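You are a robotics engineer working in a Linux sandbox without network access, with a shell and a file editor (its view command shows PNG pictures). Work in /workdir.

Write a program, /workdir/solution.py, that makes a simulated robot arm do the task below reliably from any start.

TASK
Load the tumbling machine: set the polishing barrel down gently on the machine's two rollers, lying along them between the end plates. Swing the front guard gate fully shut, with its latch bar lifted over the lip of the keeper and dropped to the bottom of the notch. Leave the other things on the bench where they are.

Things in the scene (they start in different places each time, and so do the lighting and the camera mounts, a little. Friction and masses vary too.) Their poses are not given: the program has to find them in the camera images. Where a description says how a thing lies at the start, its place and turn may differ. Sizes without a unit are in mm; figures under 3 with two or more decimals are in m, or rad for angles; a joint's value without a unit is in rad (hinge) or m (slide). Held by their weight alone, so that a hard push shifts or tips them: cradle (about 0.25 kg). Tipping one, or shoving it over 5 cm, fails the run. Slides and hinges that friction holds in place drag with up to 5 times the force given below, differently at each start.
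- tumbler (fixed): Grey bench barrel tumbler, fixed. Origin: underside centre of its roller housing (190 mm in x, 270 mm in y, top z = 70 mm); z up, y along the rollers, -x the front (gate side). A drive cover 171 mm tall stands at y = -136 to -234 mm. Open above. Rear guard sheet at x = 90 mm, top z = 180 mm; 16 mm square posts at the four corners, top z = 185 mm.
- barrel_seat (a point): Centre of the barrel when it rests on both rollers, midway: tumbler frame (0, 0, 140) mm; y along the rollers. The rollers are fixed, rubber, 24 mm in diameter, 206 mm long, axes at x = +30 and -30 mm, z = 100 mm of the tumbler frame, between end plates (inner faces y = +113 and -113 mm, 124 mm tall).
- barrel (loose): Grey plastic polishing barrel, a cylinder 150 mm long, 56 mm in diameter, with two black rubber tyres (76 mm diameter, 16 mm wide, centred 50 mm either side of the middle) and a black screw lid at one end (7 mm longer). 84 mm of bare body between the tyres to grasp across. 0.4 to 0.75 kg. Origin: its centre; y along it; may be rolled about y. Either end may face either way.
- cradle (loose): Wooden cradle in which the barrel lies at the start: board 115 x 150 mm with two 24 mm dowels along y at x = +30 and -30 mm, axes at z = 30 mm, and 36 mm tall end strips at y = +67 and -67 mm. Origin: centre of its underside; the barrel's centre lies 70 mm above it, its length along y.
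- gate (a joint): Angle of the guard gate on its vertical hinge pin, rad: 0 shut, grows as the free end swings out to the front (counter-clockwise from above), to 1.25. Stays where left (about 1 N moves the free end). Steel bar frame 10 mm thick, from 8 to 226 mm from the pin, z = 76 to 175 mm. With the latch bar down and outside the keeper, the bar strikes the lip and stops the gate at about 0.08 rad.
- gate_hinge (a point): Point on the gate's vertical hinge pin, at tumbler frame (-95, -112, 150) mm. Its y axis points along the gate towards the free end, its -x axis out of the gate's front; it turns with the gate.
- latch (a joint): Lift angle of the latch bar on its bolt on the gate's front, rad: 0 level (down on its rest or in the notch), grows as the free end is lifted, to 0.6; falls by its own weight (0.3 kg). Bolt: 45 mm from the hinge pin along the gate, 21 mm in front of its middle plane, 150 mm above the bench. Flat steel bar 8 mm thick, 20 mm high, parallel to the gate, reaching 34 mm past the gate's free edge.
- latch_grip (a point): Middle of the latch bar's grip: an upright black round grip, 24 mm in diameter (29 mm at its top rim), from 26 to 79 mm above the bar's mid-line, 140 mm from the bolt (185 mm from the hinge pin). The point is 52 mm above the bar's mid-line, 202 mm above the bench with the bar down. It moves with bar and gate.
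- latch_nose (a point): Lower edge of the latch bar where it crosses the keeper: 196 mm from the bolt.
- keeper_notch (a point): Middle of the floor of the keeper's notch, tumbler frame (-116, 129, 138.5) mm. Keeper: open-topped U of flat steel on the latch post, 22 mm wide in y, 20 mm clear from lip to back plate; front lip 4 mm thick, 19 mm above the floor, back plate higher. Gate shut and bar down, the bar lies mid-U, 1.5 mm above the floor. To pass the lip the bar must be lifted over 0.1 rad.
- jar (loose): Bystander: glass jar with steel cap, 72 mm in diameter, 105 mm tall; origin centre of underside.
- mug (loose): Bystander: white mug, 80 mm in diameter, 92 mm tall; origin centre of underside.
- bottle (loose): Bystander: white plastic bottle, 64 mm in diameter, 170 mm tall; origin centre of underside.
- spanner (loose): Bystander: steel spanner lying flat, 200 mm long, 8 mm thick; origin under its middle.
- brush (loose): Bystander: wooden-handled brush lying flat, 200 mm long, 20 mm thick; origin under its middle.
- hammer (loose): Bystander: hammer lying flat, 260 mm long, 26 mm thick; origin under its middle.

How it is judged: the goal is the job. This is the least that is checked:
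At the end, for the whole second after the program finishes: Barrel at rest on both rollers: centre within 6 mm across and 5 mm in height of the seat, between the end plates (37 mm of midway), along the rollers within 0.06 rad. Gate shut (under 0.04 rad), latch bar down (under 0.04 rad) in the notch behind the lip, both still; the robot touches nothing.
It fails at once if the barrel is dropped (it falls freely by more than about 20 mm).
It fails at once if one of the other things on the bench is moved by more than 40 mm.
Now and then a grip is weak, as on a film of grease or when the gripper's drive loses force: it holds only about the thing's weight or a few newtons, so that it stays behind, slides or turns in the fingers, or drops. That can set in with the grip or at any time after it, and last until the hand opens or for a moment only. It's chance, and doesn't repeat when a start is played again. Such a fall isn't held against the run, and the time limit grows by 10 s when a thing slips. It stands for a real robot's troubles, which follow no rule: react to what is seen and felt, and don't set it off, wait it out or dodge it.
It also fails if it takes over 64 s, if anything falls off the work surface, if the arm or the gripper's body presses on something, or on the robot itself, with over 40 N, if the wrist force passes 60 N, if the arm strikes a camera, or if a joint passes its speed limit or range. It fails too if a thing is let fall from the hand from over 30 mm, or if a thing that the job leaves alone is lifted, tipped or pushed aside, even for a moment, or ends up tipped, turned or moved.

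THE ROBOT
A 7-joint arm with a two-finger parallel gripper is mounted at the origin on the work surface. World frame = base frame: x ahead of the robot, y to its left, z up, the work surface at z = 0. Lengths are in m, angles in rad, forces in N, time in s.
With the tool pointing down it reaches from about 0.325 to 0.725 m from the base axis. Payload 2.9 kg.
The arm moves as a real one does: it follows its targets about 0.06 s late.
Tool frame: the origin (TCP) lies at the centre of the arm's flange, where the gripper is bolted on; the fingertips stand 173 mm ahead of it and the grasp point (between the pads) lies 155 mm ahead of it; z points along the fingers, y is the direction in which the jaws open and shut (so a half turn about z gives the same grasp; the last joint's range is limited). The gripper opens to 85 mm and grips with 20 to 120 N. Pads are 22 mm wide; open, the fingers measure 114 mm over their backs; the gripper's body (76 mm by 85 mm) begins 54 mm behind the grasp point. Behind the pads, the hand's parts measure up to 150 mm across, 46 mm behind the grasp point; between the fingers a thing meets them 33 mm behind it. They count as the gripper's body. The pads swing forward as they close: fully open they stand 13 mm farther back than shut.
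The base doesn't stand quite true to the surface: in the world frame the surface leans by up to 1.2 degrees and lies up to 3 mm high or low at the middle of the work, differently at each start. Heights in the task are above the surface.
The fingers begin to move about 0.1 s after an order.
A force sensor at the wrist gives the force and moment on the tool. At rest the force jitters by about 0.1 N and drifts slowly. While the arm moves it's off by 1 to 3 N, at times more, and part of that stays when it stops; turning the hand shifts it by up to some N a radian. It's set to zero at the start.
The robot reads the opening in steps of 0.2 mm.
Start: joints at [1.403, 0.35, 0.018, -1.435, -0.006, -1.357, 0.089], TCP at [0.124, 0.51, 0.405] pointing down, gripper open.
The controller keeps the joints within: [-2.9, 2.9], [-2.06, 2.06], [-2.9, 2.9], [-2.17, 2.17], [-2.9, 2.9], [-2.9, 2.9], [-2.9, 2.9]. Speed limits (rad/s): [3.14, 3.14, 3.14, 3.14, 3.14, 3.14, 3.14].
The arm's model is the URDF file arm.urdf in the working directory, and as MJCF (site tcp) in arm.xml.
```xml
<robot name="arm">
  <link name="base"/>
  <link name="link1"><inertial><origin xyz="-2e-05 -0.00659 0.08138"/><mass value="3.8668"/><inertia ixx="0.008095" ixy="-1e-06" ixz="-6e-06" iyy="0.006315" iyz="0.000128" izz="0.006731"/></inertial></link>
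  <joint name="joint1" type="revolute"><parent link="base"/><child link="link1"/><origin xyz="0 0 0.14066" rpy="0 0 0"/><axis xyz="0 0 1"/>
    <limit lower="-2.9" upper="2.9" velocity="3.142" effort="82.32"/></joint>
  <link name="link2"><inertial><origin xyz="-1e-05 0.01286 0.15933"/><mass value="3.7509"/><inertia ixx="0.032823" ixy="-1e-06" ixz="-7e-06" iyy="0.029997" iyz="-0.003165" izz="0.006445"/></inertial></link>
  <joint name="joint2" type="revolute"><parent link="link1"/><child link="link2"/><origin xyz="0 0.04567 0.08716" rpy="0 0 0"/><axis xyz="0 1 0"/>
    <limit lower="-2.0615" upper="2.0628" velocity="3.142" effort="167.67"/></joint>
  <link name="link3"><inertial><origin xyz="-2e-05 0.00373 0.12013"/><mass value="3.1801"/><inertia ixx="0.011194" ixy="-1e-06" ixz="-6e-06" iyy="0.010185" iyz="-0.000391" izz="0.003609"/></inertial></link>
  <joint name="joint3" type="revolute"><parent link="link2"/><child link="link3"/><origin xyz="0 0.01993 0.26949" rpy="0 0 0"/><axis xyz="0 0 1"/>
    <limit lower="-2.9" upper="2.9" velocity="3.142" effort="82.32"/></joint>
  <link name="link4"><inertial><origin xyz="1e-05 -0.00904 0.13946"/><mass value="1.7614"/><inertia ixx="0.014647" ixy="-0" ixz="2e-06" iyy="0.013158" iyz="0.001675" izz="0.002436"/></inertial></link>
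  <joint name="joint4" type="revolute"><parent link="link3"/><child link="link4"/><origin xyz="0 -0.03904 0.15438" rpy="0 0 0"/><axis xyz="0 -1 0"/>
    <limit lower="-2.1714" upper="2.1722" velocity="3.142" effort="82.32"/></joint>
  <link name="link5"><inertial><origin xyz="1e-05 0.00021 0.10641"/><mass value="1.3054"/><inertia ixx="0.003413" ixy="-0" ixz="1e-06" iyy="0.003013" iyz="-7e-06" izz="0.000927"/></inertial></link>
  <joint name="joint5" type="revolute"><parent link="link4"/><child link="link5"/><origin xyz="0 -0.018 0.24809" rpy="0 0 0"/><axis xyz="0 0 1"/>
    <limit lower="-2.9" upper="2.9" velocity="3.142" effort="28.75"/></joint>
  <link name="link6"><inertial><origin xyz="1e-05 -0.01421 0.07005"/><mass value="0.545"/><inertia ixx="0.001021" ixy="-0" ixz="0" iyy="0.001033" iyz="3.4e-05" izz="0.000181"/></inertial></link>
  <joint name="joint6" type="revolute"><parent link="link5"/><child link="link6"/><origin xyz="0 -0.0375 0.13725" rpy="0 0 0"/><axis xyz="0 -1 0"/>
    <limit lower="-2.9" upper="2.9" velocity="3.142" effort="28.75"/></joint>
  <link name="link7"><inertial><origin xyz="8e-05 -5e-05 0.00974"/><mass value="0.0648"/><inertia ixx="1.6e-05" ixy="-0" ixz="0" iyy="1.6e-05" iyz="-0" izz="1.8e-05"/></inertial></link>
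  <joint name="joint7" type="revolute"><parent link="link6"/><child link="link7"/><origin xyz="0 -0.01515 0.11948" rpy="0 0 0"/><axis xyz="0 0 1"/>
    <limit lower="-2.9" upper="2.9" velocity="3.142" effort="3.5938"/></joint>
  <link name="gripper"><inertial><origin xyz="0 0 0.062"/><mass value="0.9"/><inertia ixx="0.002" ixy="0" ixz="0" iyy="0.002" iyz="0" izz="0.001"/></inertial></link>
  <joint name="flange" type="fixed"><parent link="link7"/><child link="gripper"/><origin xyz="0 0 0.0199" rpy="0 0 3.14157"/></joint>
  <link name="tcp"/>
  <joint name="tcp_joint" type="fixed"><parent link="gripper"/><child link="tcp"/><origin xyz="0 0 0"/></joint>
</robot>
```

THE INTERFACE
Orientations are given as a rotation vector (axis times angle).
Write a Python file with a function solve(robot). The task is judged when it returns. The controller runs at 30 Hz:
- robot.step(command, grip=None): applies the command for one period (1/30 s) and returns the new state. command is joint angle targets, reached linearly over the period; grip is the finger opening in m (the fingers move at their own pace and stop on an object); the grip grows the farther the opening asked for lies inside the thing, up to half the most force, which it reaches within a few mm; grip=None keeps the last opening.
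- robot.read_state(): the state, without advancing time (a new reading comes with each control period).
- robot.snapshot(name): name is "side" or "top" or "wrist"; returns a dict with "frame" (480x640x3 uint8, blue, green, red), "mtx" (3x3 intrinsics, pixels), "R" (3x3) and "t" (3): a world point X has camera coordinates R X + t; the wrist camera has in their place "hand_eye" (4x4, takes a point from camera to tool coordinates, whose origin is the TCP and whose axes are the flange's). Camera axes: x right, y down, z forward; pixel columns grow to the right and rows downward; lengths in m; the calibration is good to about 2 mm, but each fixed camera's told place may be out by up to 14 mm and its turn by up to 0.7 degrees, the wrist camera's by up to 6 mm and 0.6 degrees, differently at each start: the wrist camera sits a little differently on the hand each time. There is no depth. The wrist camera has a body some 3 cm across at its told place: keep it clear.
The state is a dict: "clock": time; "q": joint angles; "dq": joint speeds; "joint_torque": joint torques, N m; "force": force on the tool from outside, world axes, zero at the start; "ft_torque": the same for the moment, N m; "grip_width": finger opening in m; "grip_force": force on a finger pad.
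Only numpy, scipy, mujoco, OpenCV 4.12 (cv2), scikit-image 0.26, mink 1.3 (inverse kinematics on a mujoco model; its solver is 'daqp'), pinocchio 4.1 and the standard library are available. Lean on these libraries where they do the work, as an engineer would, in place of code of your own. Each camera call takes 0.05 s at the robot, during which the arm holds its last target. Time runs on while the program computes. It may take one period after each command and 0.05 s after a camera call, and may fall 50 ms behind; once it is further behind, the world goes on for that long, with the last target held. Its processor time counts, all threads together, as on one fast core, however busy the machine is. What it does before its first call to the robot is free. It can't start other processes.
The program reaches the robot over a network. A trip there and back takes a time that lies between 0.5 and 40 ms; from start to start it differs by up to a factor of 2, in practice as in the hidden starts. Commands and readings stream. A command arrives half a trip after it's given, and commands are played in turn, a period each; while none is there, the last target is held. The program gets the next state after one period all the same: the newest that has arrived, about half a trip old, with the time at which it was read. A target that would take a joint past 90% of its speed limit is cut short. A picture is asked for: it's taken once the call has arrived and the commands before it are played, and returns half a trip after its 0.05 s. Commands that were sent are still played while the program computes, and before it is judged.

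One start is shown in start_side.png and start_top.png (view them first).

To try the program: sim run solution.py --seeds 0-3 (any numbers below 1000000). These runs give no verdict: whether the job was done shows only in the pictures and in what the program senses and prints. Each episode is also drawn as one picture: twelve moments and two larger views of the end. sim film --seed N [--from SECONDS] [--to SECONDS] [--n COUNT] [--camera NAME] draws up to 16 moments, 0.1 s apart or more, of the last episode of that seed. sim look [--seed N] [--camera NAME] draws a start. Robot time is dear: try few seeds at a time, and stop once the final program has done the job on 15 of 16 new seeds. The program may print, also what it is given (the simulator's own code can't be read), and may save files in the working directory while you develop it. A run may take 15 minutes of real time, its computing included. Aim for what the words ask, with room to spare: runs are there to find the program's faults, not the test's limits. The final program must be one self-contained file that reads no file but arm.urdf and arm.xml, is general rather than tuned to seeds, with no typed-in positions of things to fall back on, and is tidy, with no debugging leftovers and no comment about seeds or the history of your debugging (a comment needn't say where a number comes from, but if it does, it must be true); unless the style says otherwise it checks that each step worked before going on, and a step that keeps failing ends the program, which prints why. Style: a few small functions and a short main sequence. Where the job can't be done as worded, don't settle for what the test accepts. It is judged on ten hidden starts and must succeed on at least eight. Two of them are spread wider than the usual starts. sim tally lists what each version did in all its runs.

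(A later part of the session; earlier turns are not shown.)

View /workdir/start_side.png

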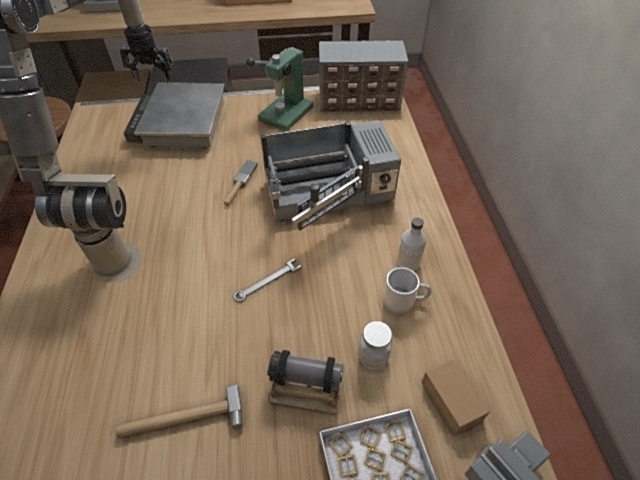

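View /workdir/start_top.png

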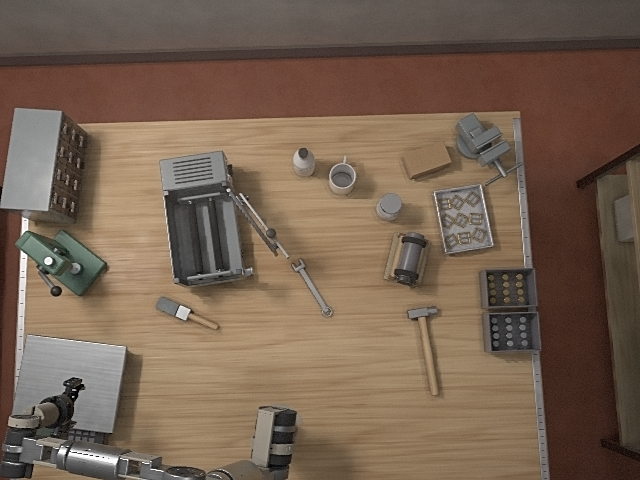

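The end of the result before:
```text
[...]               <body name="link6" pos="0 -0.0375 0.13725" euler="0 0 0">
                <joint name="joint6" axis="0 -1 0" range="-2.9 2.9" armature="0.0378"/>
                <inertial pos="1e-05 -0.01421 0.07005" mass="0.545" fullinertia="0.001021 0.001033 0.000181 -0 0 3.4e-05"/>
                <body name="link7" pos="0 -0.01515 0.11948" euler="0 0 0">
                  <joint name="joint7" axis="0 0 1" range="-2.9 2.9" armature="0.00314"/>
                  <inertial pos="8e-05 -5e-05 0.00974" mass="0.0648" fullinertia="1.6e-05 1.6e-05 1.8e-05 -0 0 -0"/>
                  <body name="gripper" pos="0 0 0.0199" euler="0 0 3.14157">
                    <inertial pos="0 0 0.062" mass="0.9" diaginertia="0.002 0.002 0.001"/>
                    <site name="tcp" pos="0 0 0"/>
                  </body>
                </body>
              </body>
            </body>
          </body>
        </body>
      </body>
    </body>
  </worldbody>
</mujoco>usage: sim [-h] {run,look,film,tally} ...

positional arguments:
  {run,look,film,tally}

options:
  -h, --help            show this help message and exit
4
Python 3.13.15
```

```bash
cd /workdir; sim run -h; sim look -h; sim film -h; for s in 0 1 2 3 4 5 6 7; do sim look --seed $s; done; ls pics; sim tally
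```

```text
usage: sim run [-h] [--seeds SEEDS] [--film] program

positional arguments:
  program

options:
  -h, --help     show this help message and exit
  --seeds SEEDS
  --film
usage: sim look [-h] [--seed SEED] [--camera CAMERA]

options:
  -h, --help       show this help message and exit
  --seed SEED
  --camera CAMERA
usage: sim film [-h] [--seed SEED] [--from START] [--to STOP] [--n N]
                [--camera CAMERA]

options:
  -h, --help       show this help message and exit
  --seed SEED
  --from START
  --to STOP
  --n N
  --camera CAMERA
picture: /workdir/pics/look_1.png
picture: /workdir/pics/look_2.png
picture: /workdir/pics/look_3.png
picture: /workdir/pics/look_4.png
picture: /workdir/pics/look_5.png
picture: /workdir/pics/look_6.png
picture: /workdir/pics/look_7.png
picture: /workdir/pics/look_8.png
look_1.png
look_2.png
look_3.png
look_4.png
look_5.png
look_6.png
look_7.png
look_8.png
no runs yet
```

```bash
cd /workdir; python -c "
import cv2,numpy as np
ims=[cv2.imread(f'pics/look_{i}.png') for i in range(1,9)]
print(ims[0].shape)
"
```

View /workdir/pics/look_1.png

```text
(480, 640, 3)
```

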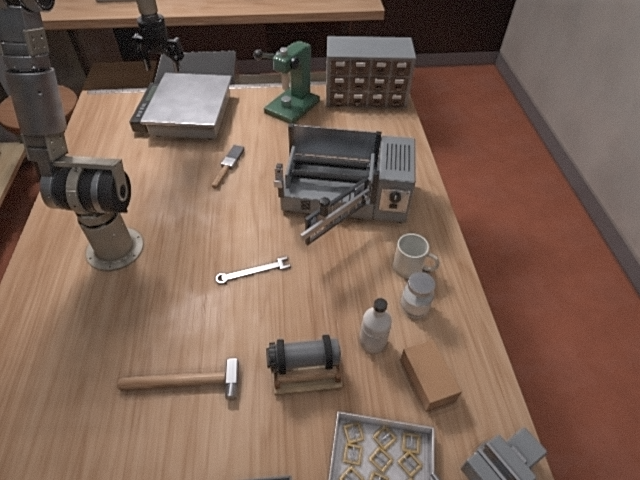

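```bash
cd /workdir; for s in 0 1 2 3 4 5 6 7 8; do sim look --seed $s --camera top; done; sim look --seed 0 --camera wrist; python -c "
import cv2,numpy as np
ims=[cv2.imread(f'pics/look_{i}.png') for i in range(9,18)]
cv2.imwrite('m.png',np.vstack([np.hstack(ims[i:i+3]) for i in (0,3,6)]))
"
```

View /workdir/m.png

View /workdir/pics/look_18.png

```text
picture: /workdir/pics/look_9.png
picture: /workdir/pics/look_10.png
picture: /workdir/pics/look_11.png
picture: /workdir/pics/look_12.png
picture: /workdir/pics/look_13.png
picture: /workdir/pics/look_14.png
picture: /workdir/pics/look_15.png
picture: /workdir/pics/look_16.png
picture: /workdir/pics/look_17.png
picture: /workdir/pics/look_18.png
```

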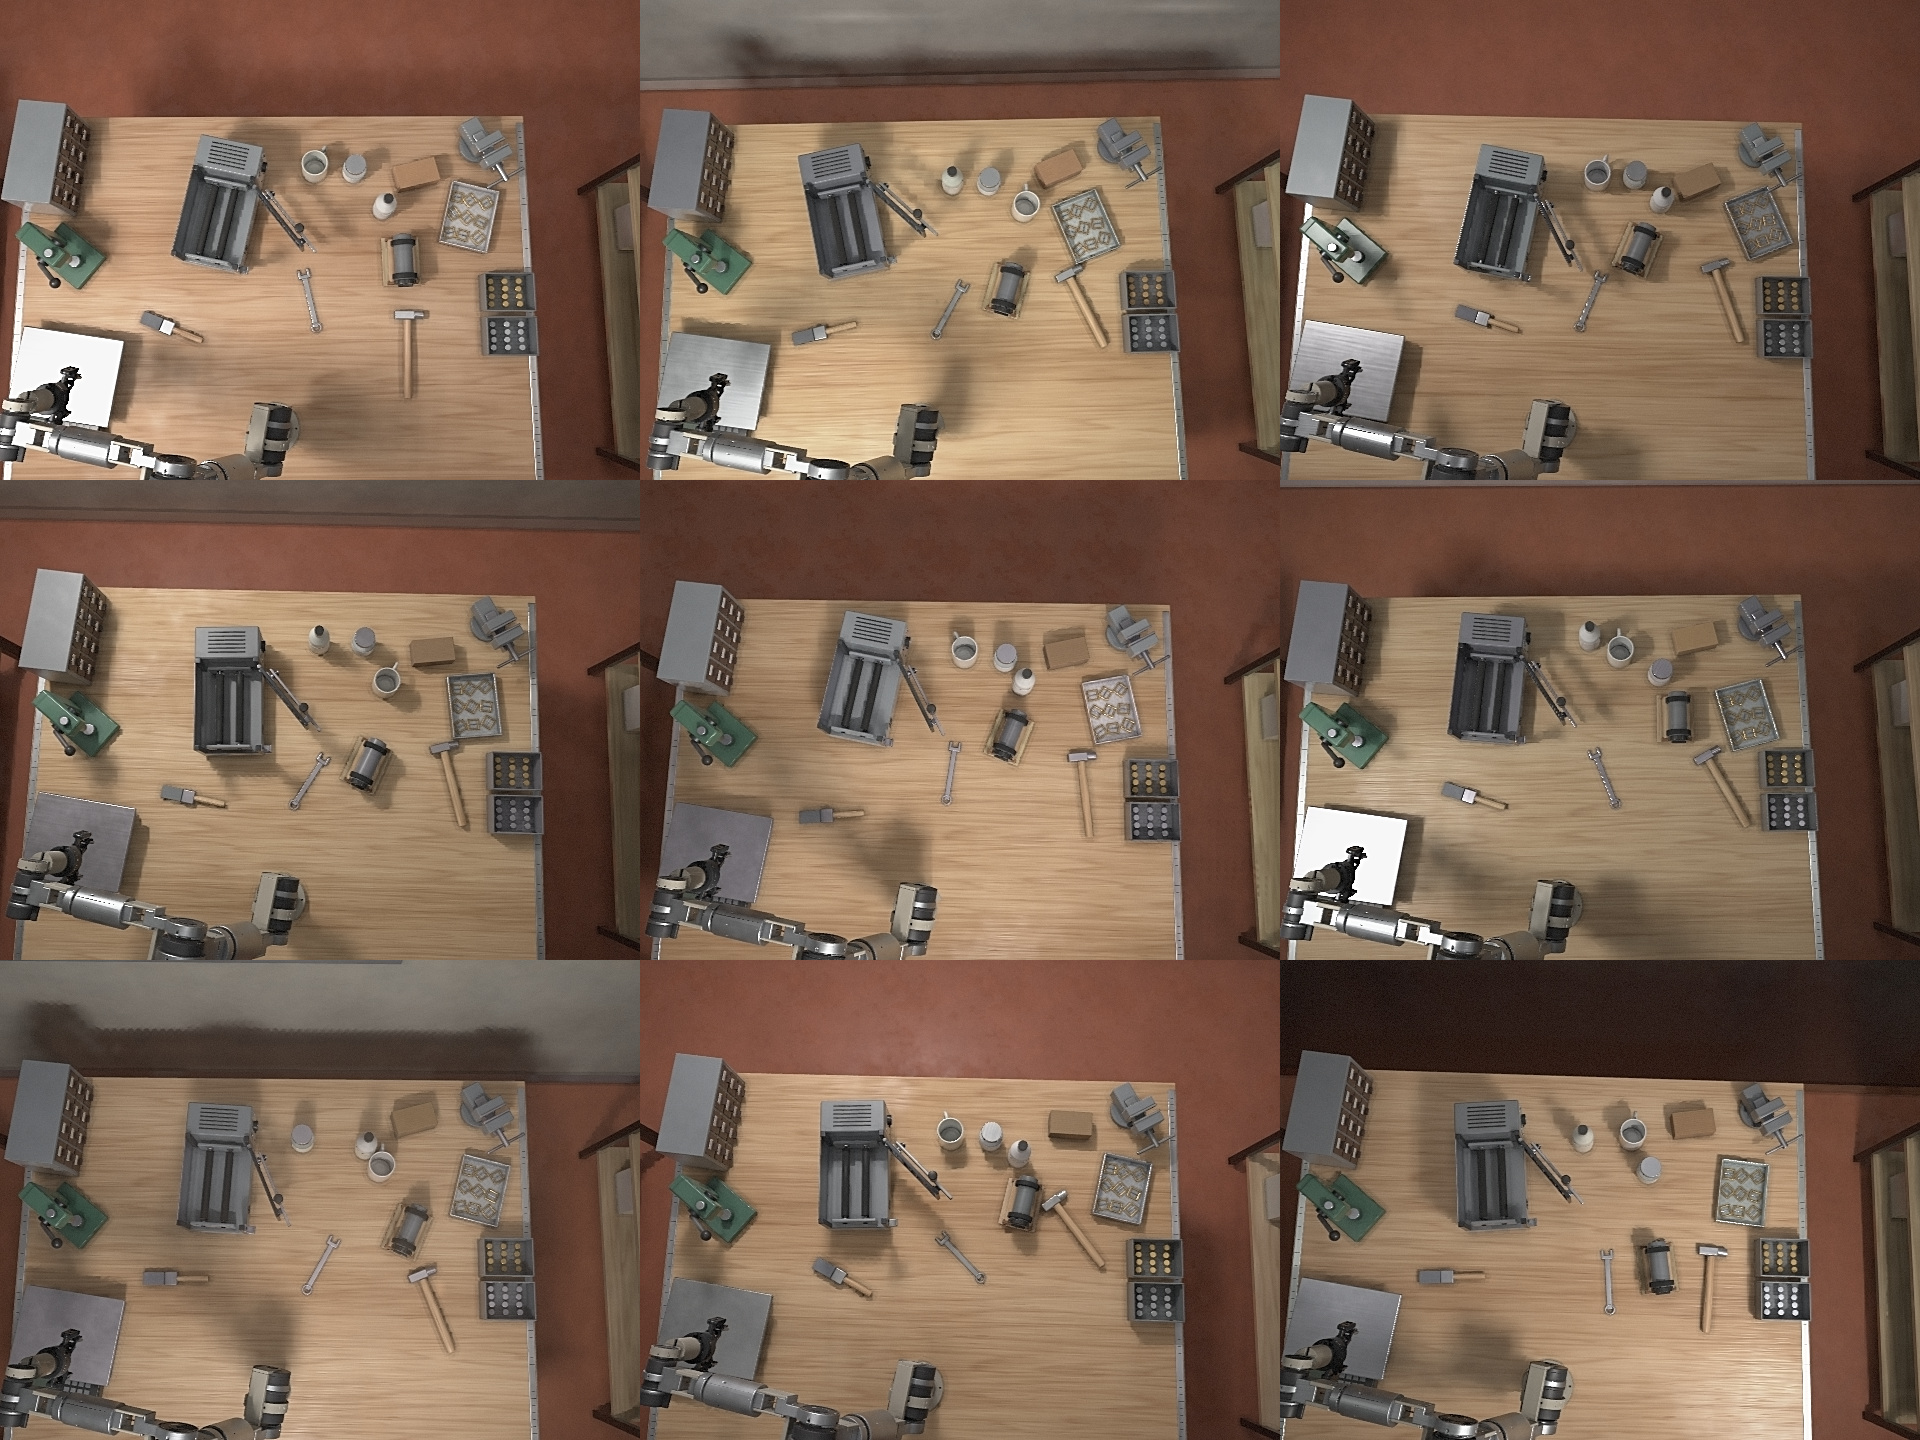

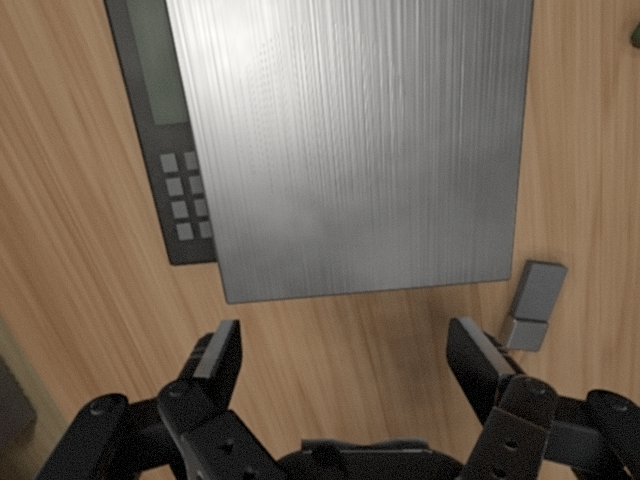

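```bash
cd /workdir; mkdir -p data; cat > probe0.py <<'E'
import numpy as np, pickle
def solve(robot):
    np.set_printoptions(precision=4,suppress=True)
    print(robot.read_state())
    d={}
    for n in ("side","top","wrist"):
        s=robot.snapshot(n); d[n]=s
        print(n,{k:v for k,v in s.items() if k!='frame'})
    pickle.dump(d,open('data/p0.pkl','wb'))
E
sim run probe0.py --seeds 0; ls data
python - <<'E'
import mujoco,numpy as np
np.set_printoptions(precision=3,suppress=True)
m=mujoco.MjModel.from_xml_path('arm.xml');d=mujoco.MjData(m)
d.qpos[:]=[1.403, 0.35, 0.018, -1.435, -0.006, -1.357, 0.089];mujoco.mj_kinematics(m,d)
print(d.site_xpos,d.site_xmat.reshape(3,3),d.xpos)
E
```

```text
seed 0: ran (1.46 s)
  peaks (forces smoothed over 0.04 s; joint_speed as a share of its limit): {'wrist_N': 0.01, 'joint_speed': 0.0}
  printed:
    {'clock': 0.0, 'q': array([ 1.4   ,  0.3547,  0.0222, -1.4348, -0.0011, -1.3555,  0.091 ]), 'dq': array([-0.0044, -0.0016, -0.0034,  0.0007,  0.0017,  0.0057,  0.0004]), 'joint_torque': array([ -0.0361, -23.9052,  -1.5717,  17.1668,  -1.143 ,  -0.0838,
             0.0132]), 'force': array([0., 0., 0.]), 'ft_torque': array([-0.0032, -0.0021, -0.0048]), 'grip_force': 0.0, 'grip_width': 0.085511}
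    side {'mtx': array([[467.4783,   0.    , 317.6896],
           [  0.    , 467.4783, 240.1318],
           [  0.    ,   0.    ,   1.    ]]), 'R': array([[ 0.9965, -0.084 , -0.0026],
           [-0.0652, -0.7536, -0.6541],
           [ 0.0529,  0.652 , -0.7564]]), 't': array([-0.5515,  0.028 ,  1.2935])}
    top {'mtx': array([[614.7799,   0.    , 316.7145],
           [  0.    , 614.7799, 241.4824],
           [  0.    ,   0.    ,   1.    ]]), 'R': array([[-0.013 , -0.9999, -0.0113],
           [-0.9883,  0.0146, -0.152 ],
           [ 0.1521,  0.0092, -0.9883]]), 't': array([-0.1221,  0.5652,  1.8438])}
    wrist {'mtx': array([[353.7503,   0.    , 319.3993],
           [  0.    , 353.7503, 242.2481],
           [  0.    ,   0.    ,   1.    ]]), 'hand_eye': array([[-0.001 , -0.95  , -0.3124,  0.0805],
           [ 1.    , -0.0012,  0.0002, -0.0076],
           [-0.0006, -0.3124,  0.95  ,  0.0318],
           [ 0.    ,  0.    ,  0.    ,  1.    ]])}
1 run
p0.pkl
[[0.124 0.51  0.404]] [[ 0.236  0.972 -0.   ]
 [ 0.972 -0.236 -0.   ]
 [-0.    -0.    -1.   ]] [[ 0.     0.     0.   ]
 [ 0.     0.     0.141]
 [-0.045  0.008  0.228]
 [-0.049  0.102  0.481]
 [-0.002  0.148  0.626]
 [ 0.052  0.385  0.573]
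 [ 0.109  0.512  0.544]
 [ 0.124  0.51   0.424]
 [ 0.124  0.51   0.404]]
```

```bash
cd /workdir; cat > probe1.py <<'E'
import numpy as np, pickle, mujoco, mink, time, os
from scipy.spatial.transform import Rotation as Rot
m=mujoco.MjModel.from_xml_path('arm.xml')
cfg=mink.Configuration(m)
task=mink.FrameTask('tcp','site',1.,.5,lm_damping=1e-3)
post=mink.PostureTask(m,cost=[0,0,.02,0,0,0,0]); post.set_target(np.zeros(7))
def fk(q):
    cfg.update(q); return cfg.get_transform_frame_to_world('tcp','site').as_matrix()
def ik(T,q,n=40):
    cfg.update(q); task.set_target(mink.SE3.from_matrix(T))
    for i in range(n):
        v=mink.solve_ik(cfg,[task,post],1.,'daqp',damping=1e-4)
        v*=min(1,.3/max(abs(v).max(),1e-9)); cfg.integrate_inplace(v,1.)
    return cfg.q.copy()
def view(he,target,dist,yaw,tx=0,ty=0):
    R=Rot.from_euler('xy',[tx,ty]).as_matrix()@Rot.from_euler('z',yaw).as_matrix()@np.diag([1,-1,-1.])
    ray=he[:3,:3]@np.array([0,-.2,1]); ray/=np.linalg.norm(ray)
    T=np.eye(4);T[:3,:3]=R;T[:3,3]=np.array(target)-R@(he[:3,3]+dist*ray);return T
def solve(robot):
    np.set_printoptions(precision=3,suppress=True)
    out=[]
    def snap(n):
        s=robot.snapshot(n); st=robot.read_state(); s.update(name=n,q=st['q'],T=fk(st['q']),w=st['grip_width']);out.append(s);return s
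    snap('top');snap('side');he=snap('wrist')['hand_eye']
    q=robot.read_state()['q']
    tb=(.6,.13,.13); br=(.49,-.33,.07)
    for a in [(tb,.36,0,0,0),(tb,.33,1.2,0,0),(tb,.36,0,.45,0),(tb,.34,-.9,0,-.3),((.55,0,.15),.28,.6,0,0),(br,.34,0,0,0),(br,.28,-1.3,0,0),(br,.25,0,0,0)]:
        T=view(he,*a); q1=ik(T,q); print(q1,T[:3,3],np.abs(fk(q1)-T).max())
        n=int(30*max(.8,abs(q1-q).max()*1.1))
        for i in range(1,n+1):
            u=i/n; st=robot.step(q+(q1-q)*(10*u**3-15*u**4+6*u**5))
        for i in range(9):
            st=robot.step(q1)
            if i in(2,5,8):print('   ',(fk(st['q'])-fk(q1))[:3,3]*1000,st['force'])
        q=q1; snap('wrist')
    snap('top');snap('side')
    k=len([f for f in os.listdir('data') if f.startswith('v')])
    pickle.dump(out,open(f'data/v{k}_{int(abs(he[0,3])*1e6)}.pkl','wb'))
E
python - <<'E'
import pickle,numpy as np
from probe1 import *
np.set_printoptions(precision=3,suppress=True)
d=pickle.load(open('data/p0.pkl','rb'));s=d['top']
for u,v,z in[(218,222,.11),(402,258,.07),(298,228,.2)]:
    C=-s['R'].T@s['t'];r=s['R'].T@np.linalg.solve(s['mtx'],[u,v,1]);print(C+r*(z-C[2])/r[2])
he=d['wrist']['hand_eye'];q=np.array([1.403, 0.35, 0.018, -1.435, -0.006, -1.357, 0.089])
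tb=(.6,.13,.13); br=(.49,-.33,.07)
for a in [(tb,.36,0,0,0),(tb,.33,1.2,0,0),(tb,.36,0,.45,0),(tb,.34,-.9,0,-.3),((.55,0,.15),.28,.6,0,0),(br,.34,0,0,0),(br,.28,-1.3,0,0),(br,.25,0,0,0)]:
    T=view(he,*a);t=time.time(); q=ik(T,q); print(q,T[:3,3],(T@[0,0,.173,1])[:3],np.abs(fk(q)-T).max(),time.time()-t)
E
```

```text
[0.616 0.163 0.11 ]
[ 0.505 -0.386  0.07 ]
[ 0.578 -0.079  0.2  ]
[ 0.291  0.472  0.    -0.961  0.    -1.709  0.291] [0.563 0.123 0.519] [0.563 0.123 0.346] 1.2854872697195802e-11 0.03749513626098633
[ 0.223  0.528  0.    -0.953 -0.    -1.661 -0.977] [0.592 0.089 0.489] [0.592 0.089 0.316] 1.9013600289583358e-11 0.035367488861083984
[-0.119  0.453  0.    -1.075  0.449 -1.661 -0.089] [ 0.563 -0.046  0.477] [0.563 0.029 0.321] 1.1930562348904646e-10 0.03479886054992676
[ 0.453  0.15   0.    -1.544 -0.14  -1.18   1.389] [0.462 0.156 0.474] [0.513 0.156 0.309] 2.0257906463427844e-11 0.03443479537963867
[ 0.022  0.313  0.    -1.34  -0.    -1.488 -0.578] [ 0.516 -0.033  0.46 ] [ 0.516 -0.033  0.287] 2.3717705622098847e-13 0.032907724380493164
[-0.565  0.431 -0.    -1.228  0.    -1.482 -0.565] [ 0.45  -0.337  0.439] [ 0.45  -0.337  0.266] 7.461629711023285e-11 0.03159046173095703
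[-0.468  0.427  0.    -1.392  0.    -1.323  0.832] [ 0.47  -0.287  0.38 ] [ 0.47  -0.287  0.207] 1.913494706684733e-11 0.03031468391418457
[-0.575  0.454  0.    -1.431 -0.    -1.256 -0.575] [ 0.44  -0.338  0.35 ] [ 0.44  -0.338  0.177] 8.718297108622191e-11 0.03258538246154785
```

```bash
cd /workdir; sed -i 's/(br,.25,0,0,0)/(br,.28,0.3,0,0)/' probe1.py; sim run probe1.py --seeds 0-3 | cut -c1-200| head -60; ls data
cat > mont.py <<'E'
import sys,pickle,cv2,numpy as np
d=pickle.load(open(sys.argv[1],'rb'))
ims=[s['frame'] for s in d[3:12]]
cv2.imwrite('m.png',np.vstack([np.hstack(ims[i:i+3]) for i in (0,3,6)]))
E
python mont.py data/v0*
```

View /workdir/m.png

```text
seed 0: ran (15.86 s)
  peaks (forces smoothed over 0.04 s; joint_speed as a share of its limit): {'wrist_N': 5.36, 'joint_speed': 0.56}
  printed:
    [ 0.291  0.472 -0.    -0.961  0.    -1.709  0.291] [0.563 0.123 0.519] 1.2637720658983747e-11
        [ 0.493  0.062 -0.325] [ 4.061 -4.502 -1.153]
        [-0.763  5.28  -0.264] [ 1.349 -0.809 -0.182]
        [-0.172  2.119 -0.16 ] [ 2.184 -2.531  0.388]
    [ 0.223  0.528 -0.    -0.953 -0.    -1.661 -0.977] [0.592 0.089 0.489] 1.9013816309430066e-11
        [-0.66   2.604 -0.143] [ 0.25  -0.116 -0.237]
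        [-0.409  1.546 -0.105] [ 0.128 -0.017  0.028]
        [-0.237  0.817 -0.082] [ 0.131  0.008 -0.227]
    [-0.119  0.453  0.    -1.075  0.449 -1.661 -0.089] [ 0.563 -0.046  0.477] 1.1930560420960935e-10
        [ 1.679 -4.546 -1.557] [ 2.067 -2.154 -0.036]
        [ 1.259  0.089 -0.808] [ 2.263 -0.709  0.022]
        [ 0.66  -0.285 -0.366] [ 1.766 -3.214 -0.022]
    [ 0.453  0.15   0.    -1.544 -0.14  -1.18   1.389] [0.462 0.156 0.474] 2.0258406063788925e-11
        [-0.928  0.739  0.308] [ 1.069 -3.931  0.492]
        [-0.747  0.595  0.446] [ 1.026 -4.162  0.472]
        [-0.635  0.511  0.535] [ 1.066 -4.035  0.286]
    [ 0.022  0.313 -0.    -1.34  -0.    -1.488 -0.578] [ 0.516 -0.033  0.46 ] 2.379069629808063e-13
        [-0.387  0.811 -0.158] [ 1.263 -1.153 -0.103]
        [-0.138  1.561 -0.117] [ 1.203 -1.541  0.291]
        [-0.035  0.983 -0.113] [ 1.338 -0.849  0.205]
    [-0.565  0.431  0.    -1.228  0.    -1.482 -0.565] [ 0.45  -0.337  0.439] 7.461669595070605e-11
        [-3.493 -3.908 -0.145] [ 1.412 -2.721  0.495]
        [ 1.981  2.608 -0.158] [ 1.637 -1.342  1.02 ]
        [ 2.048  2.445 -0.199] [ 1.594 -2.745  0.754]
    [-0.468  0.427 -0.    -1.392  0.    -1.323  0.832] [ 0.47  -0.287  0.38 ] 1.9134972789135187e-11
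        [ 1.951  0.408 -1.213] [ 0.546 -4.71  -0.175]
        [ 1.359  0.504 -0.74 ] [ 0.42  -4.242 -0.024]
        [ 0.974  0.611 -0.381] [ 0.456 -4.593 -0.038]
    [-0.588  0.469  0.    -1.329 -0.    -1.344 -0.888] [ 0.447 -0.351  0.38 ] 8.691018863736432e-11
        [-0.593  0.867  0.768] [ 1.843 -1.161  0.034]
        [-0.27   0.566  0.326] [ 1.803 -1.131  0.117]
        [-0.092  0.368  0.076] [ 1.864 -1.408 -0.083]
seed 1: ran (15.86 s)
  peaks (forces smoothed over 0.04 s; joint_speed as a share of its limit): {'wrist_N': 4.94, 'joint_speed': 0.56}
  printed:
    [ 0.291  0.472 -0.    -0.961  0.    -1.709  0.291] [0.563 0.123 0.519] 1.2988176173291523e-11
        [ 0.326 -1.131 -0.283] [-0.939 -0.884 -0.839]
        [-0.987  4.78  -0.211] [-2.615  2.388  0.124]
        [-0.637  2.928 -0.124] [-2.093  0.448 -0.146]
    [ 0.223  0.528 -0.    -0.953 -0.    -1.661 -0.977] [0.592 0.089 0.489] 1.9014305900385e-11
        [-0.682  3.428 -0.168] [-0.291  0.057  0.01 ]
        [-0.412  2.006 -0.116] [-0.182  0.147 -0.136]
        [-0.225  1.031 -0.09 ] [-0.591  0.195 -0.028]
    [-0.119  0.453  0.    -1.075  0.449 -1.661 -0.089] [ 0.563 -0.046  0.477] 1.1930412108261188e-10
        [ 1.952 -6.26  -1.472] [-1.829  1.043  0.173]
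        [ 1.574 -1.785 -0.886] [-1.714 -0.334 -0.454]
        [ 1.328  1.777 -0.372] [-2.01   0.553 -0.757]
    [ 0.453  0.15   0.    -1.544 -0.14  -1.18   1.389] [0.462 0.156 0.474] 2.02652894465416e-11
        [-1.428  1.824  0.285] [-2.931  1.439 -0.512]
        [-1.2    1.675  0.439] [-2.879  1.56  -0.425]
        [-1.003  1.433  0.526] [-3.017  1.464 -0.489]
    [ 0.022  0.313 -0.    -1.34  -0.    -1.488 -0.578] [ 0.516 -0.033  0.46 ] 2.3789980391898526e-13
        [-0.58  -2.346 -0.177] [-1.526 -0.249 -0.129]
        [-0.307 -1.469 -0.139] [-1.08  -0.424 -0.106]
        [-0.134 -0.73  -0.115] [-1.392 -0.122 -0.054]
    [-0.565  0.431  0.    -1.228  0.    -1.482 -0.565] [ 0.45  -0.337  0.439] 7.461563672957856e-11
        [-1.841 -1.691 -0.084] [-2.158 -0.228  0.352]
p0.pkl
v0_80465.pkl
v1_80466.pkl
v2_80467.pkl
v3_80465.pkl
```

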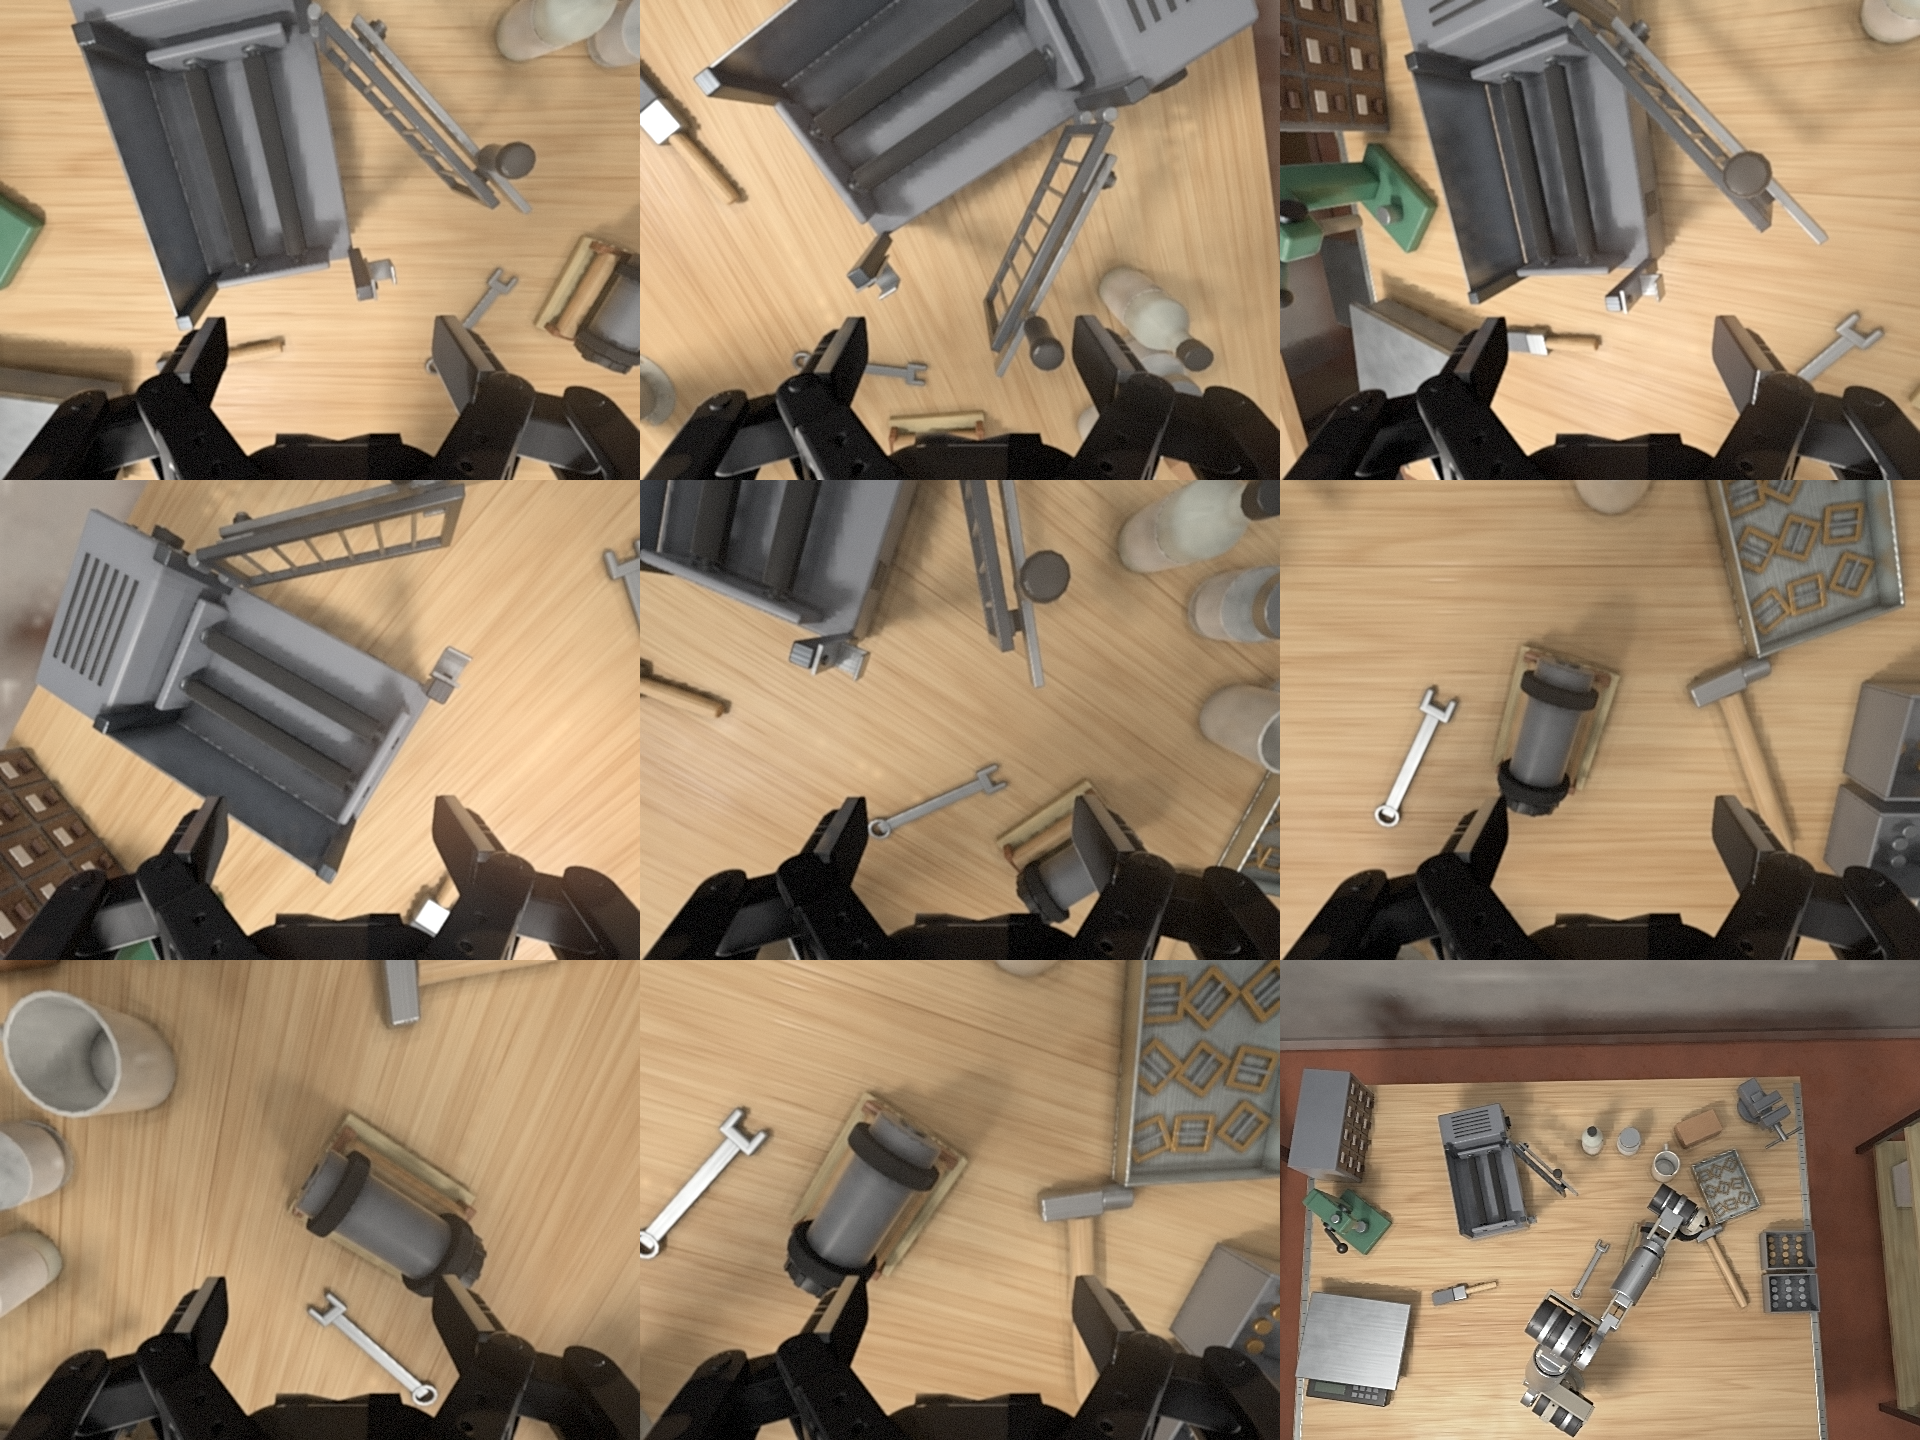

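```bash
cd /workdir; python - <<'E'
import pickle,cv2,numpy as np,glob
f=sorted(glob.glob('data/v*'))
d=pickle.load(open(f[1],'rb'))
g=lambda im:cv2.resize((255*(im/255.)**.75).astype(np.uint8),None,fx=1.6,fy=1.6,interpolation=cv2.INTER_CUBIC)
cv2.imwrite('m.png',np.vstack([np.hstack([g(d[3]['frame']),g(d[4]['frame'])]),np.hstack([g(d[6]['frame']),g(d[10]['frame'])])]))
o=[]
for k in f:
    d=pickle.load(open(k,'rb'))
    o.append(np.vstack([cv2.resize(d[0]['frame'][110:330,140:450],None,fx=3,fy=3,interpolation=cv2.INTER_CUBIC),cv2.resize(d[1]['frame'][90:270,190:500],None,fx=3,fy=3,interpolation=cv2.INTER_CUBIC)]))
cv2.imwrite('m2.png',np.hstack(o[:2]))
E
```

View /workdir/m.png

View /workdir/m2.png

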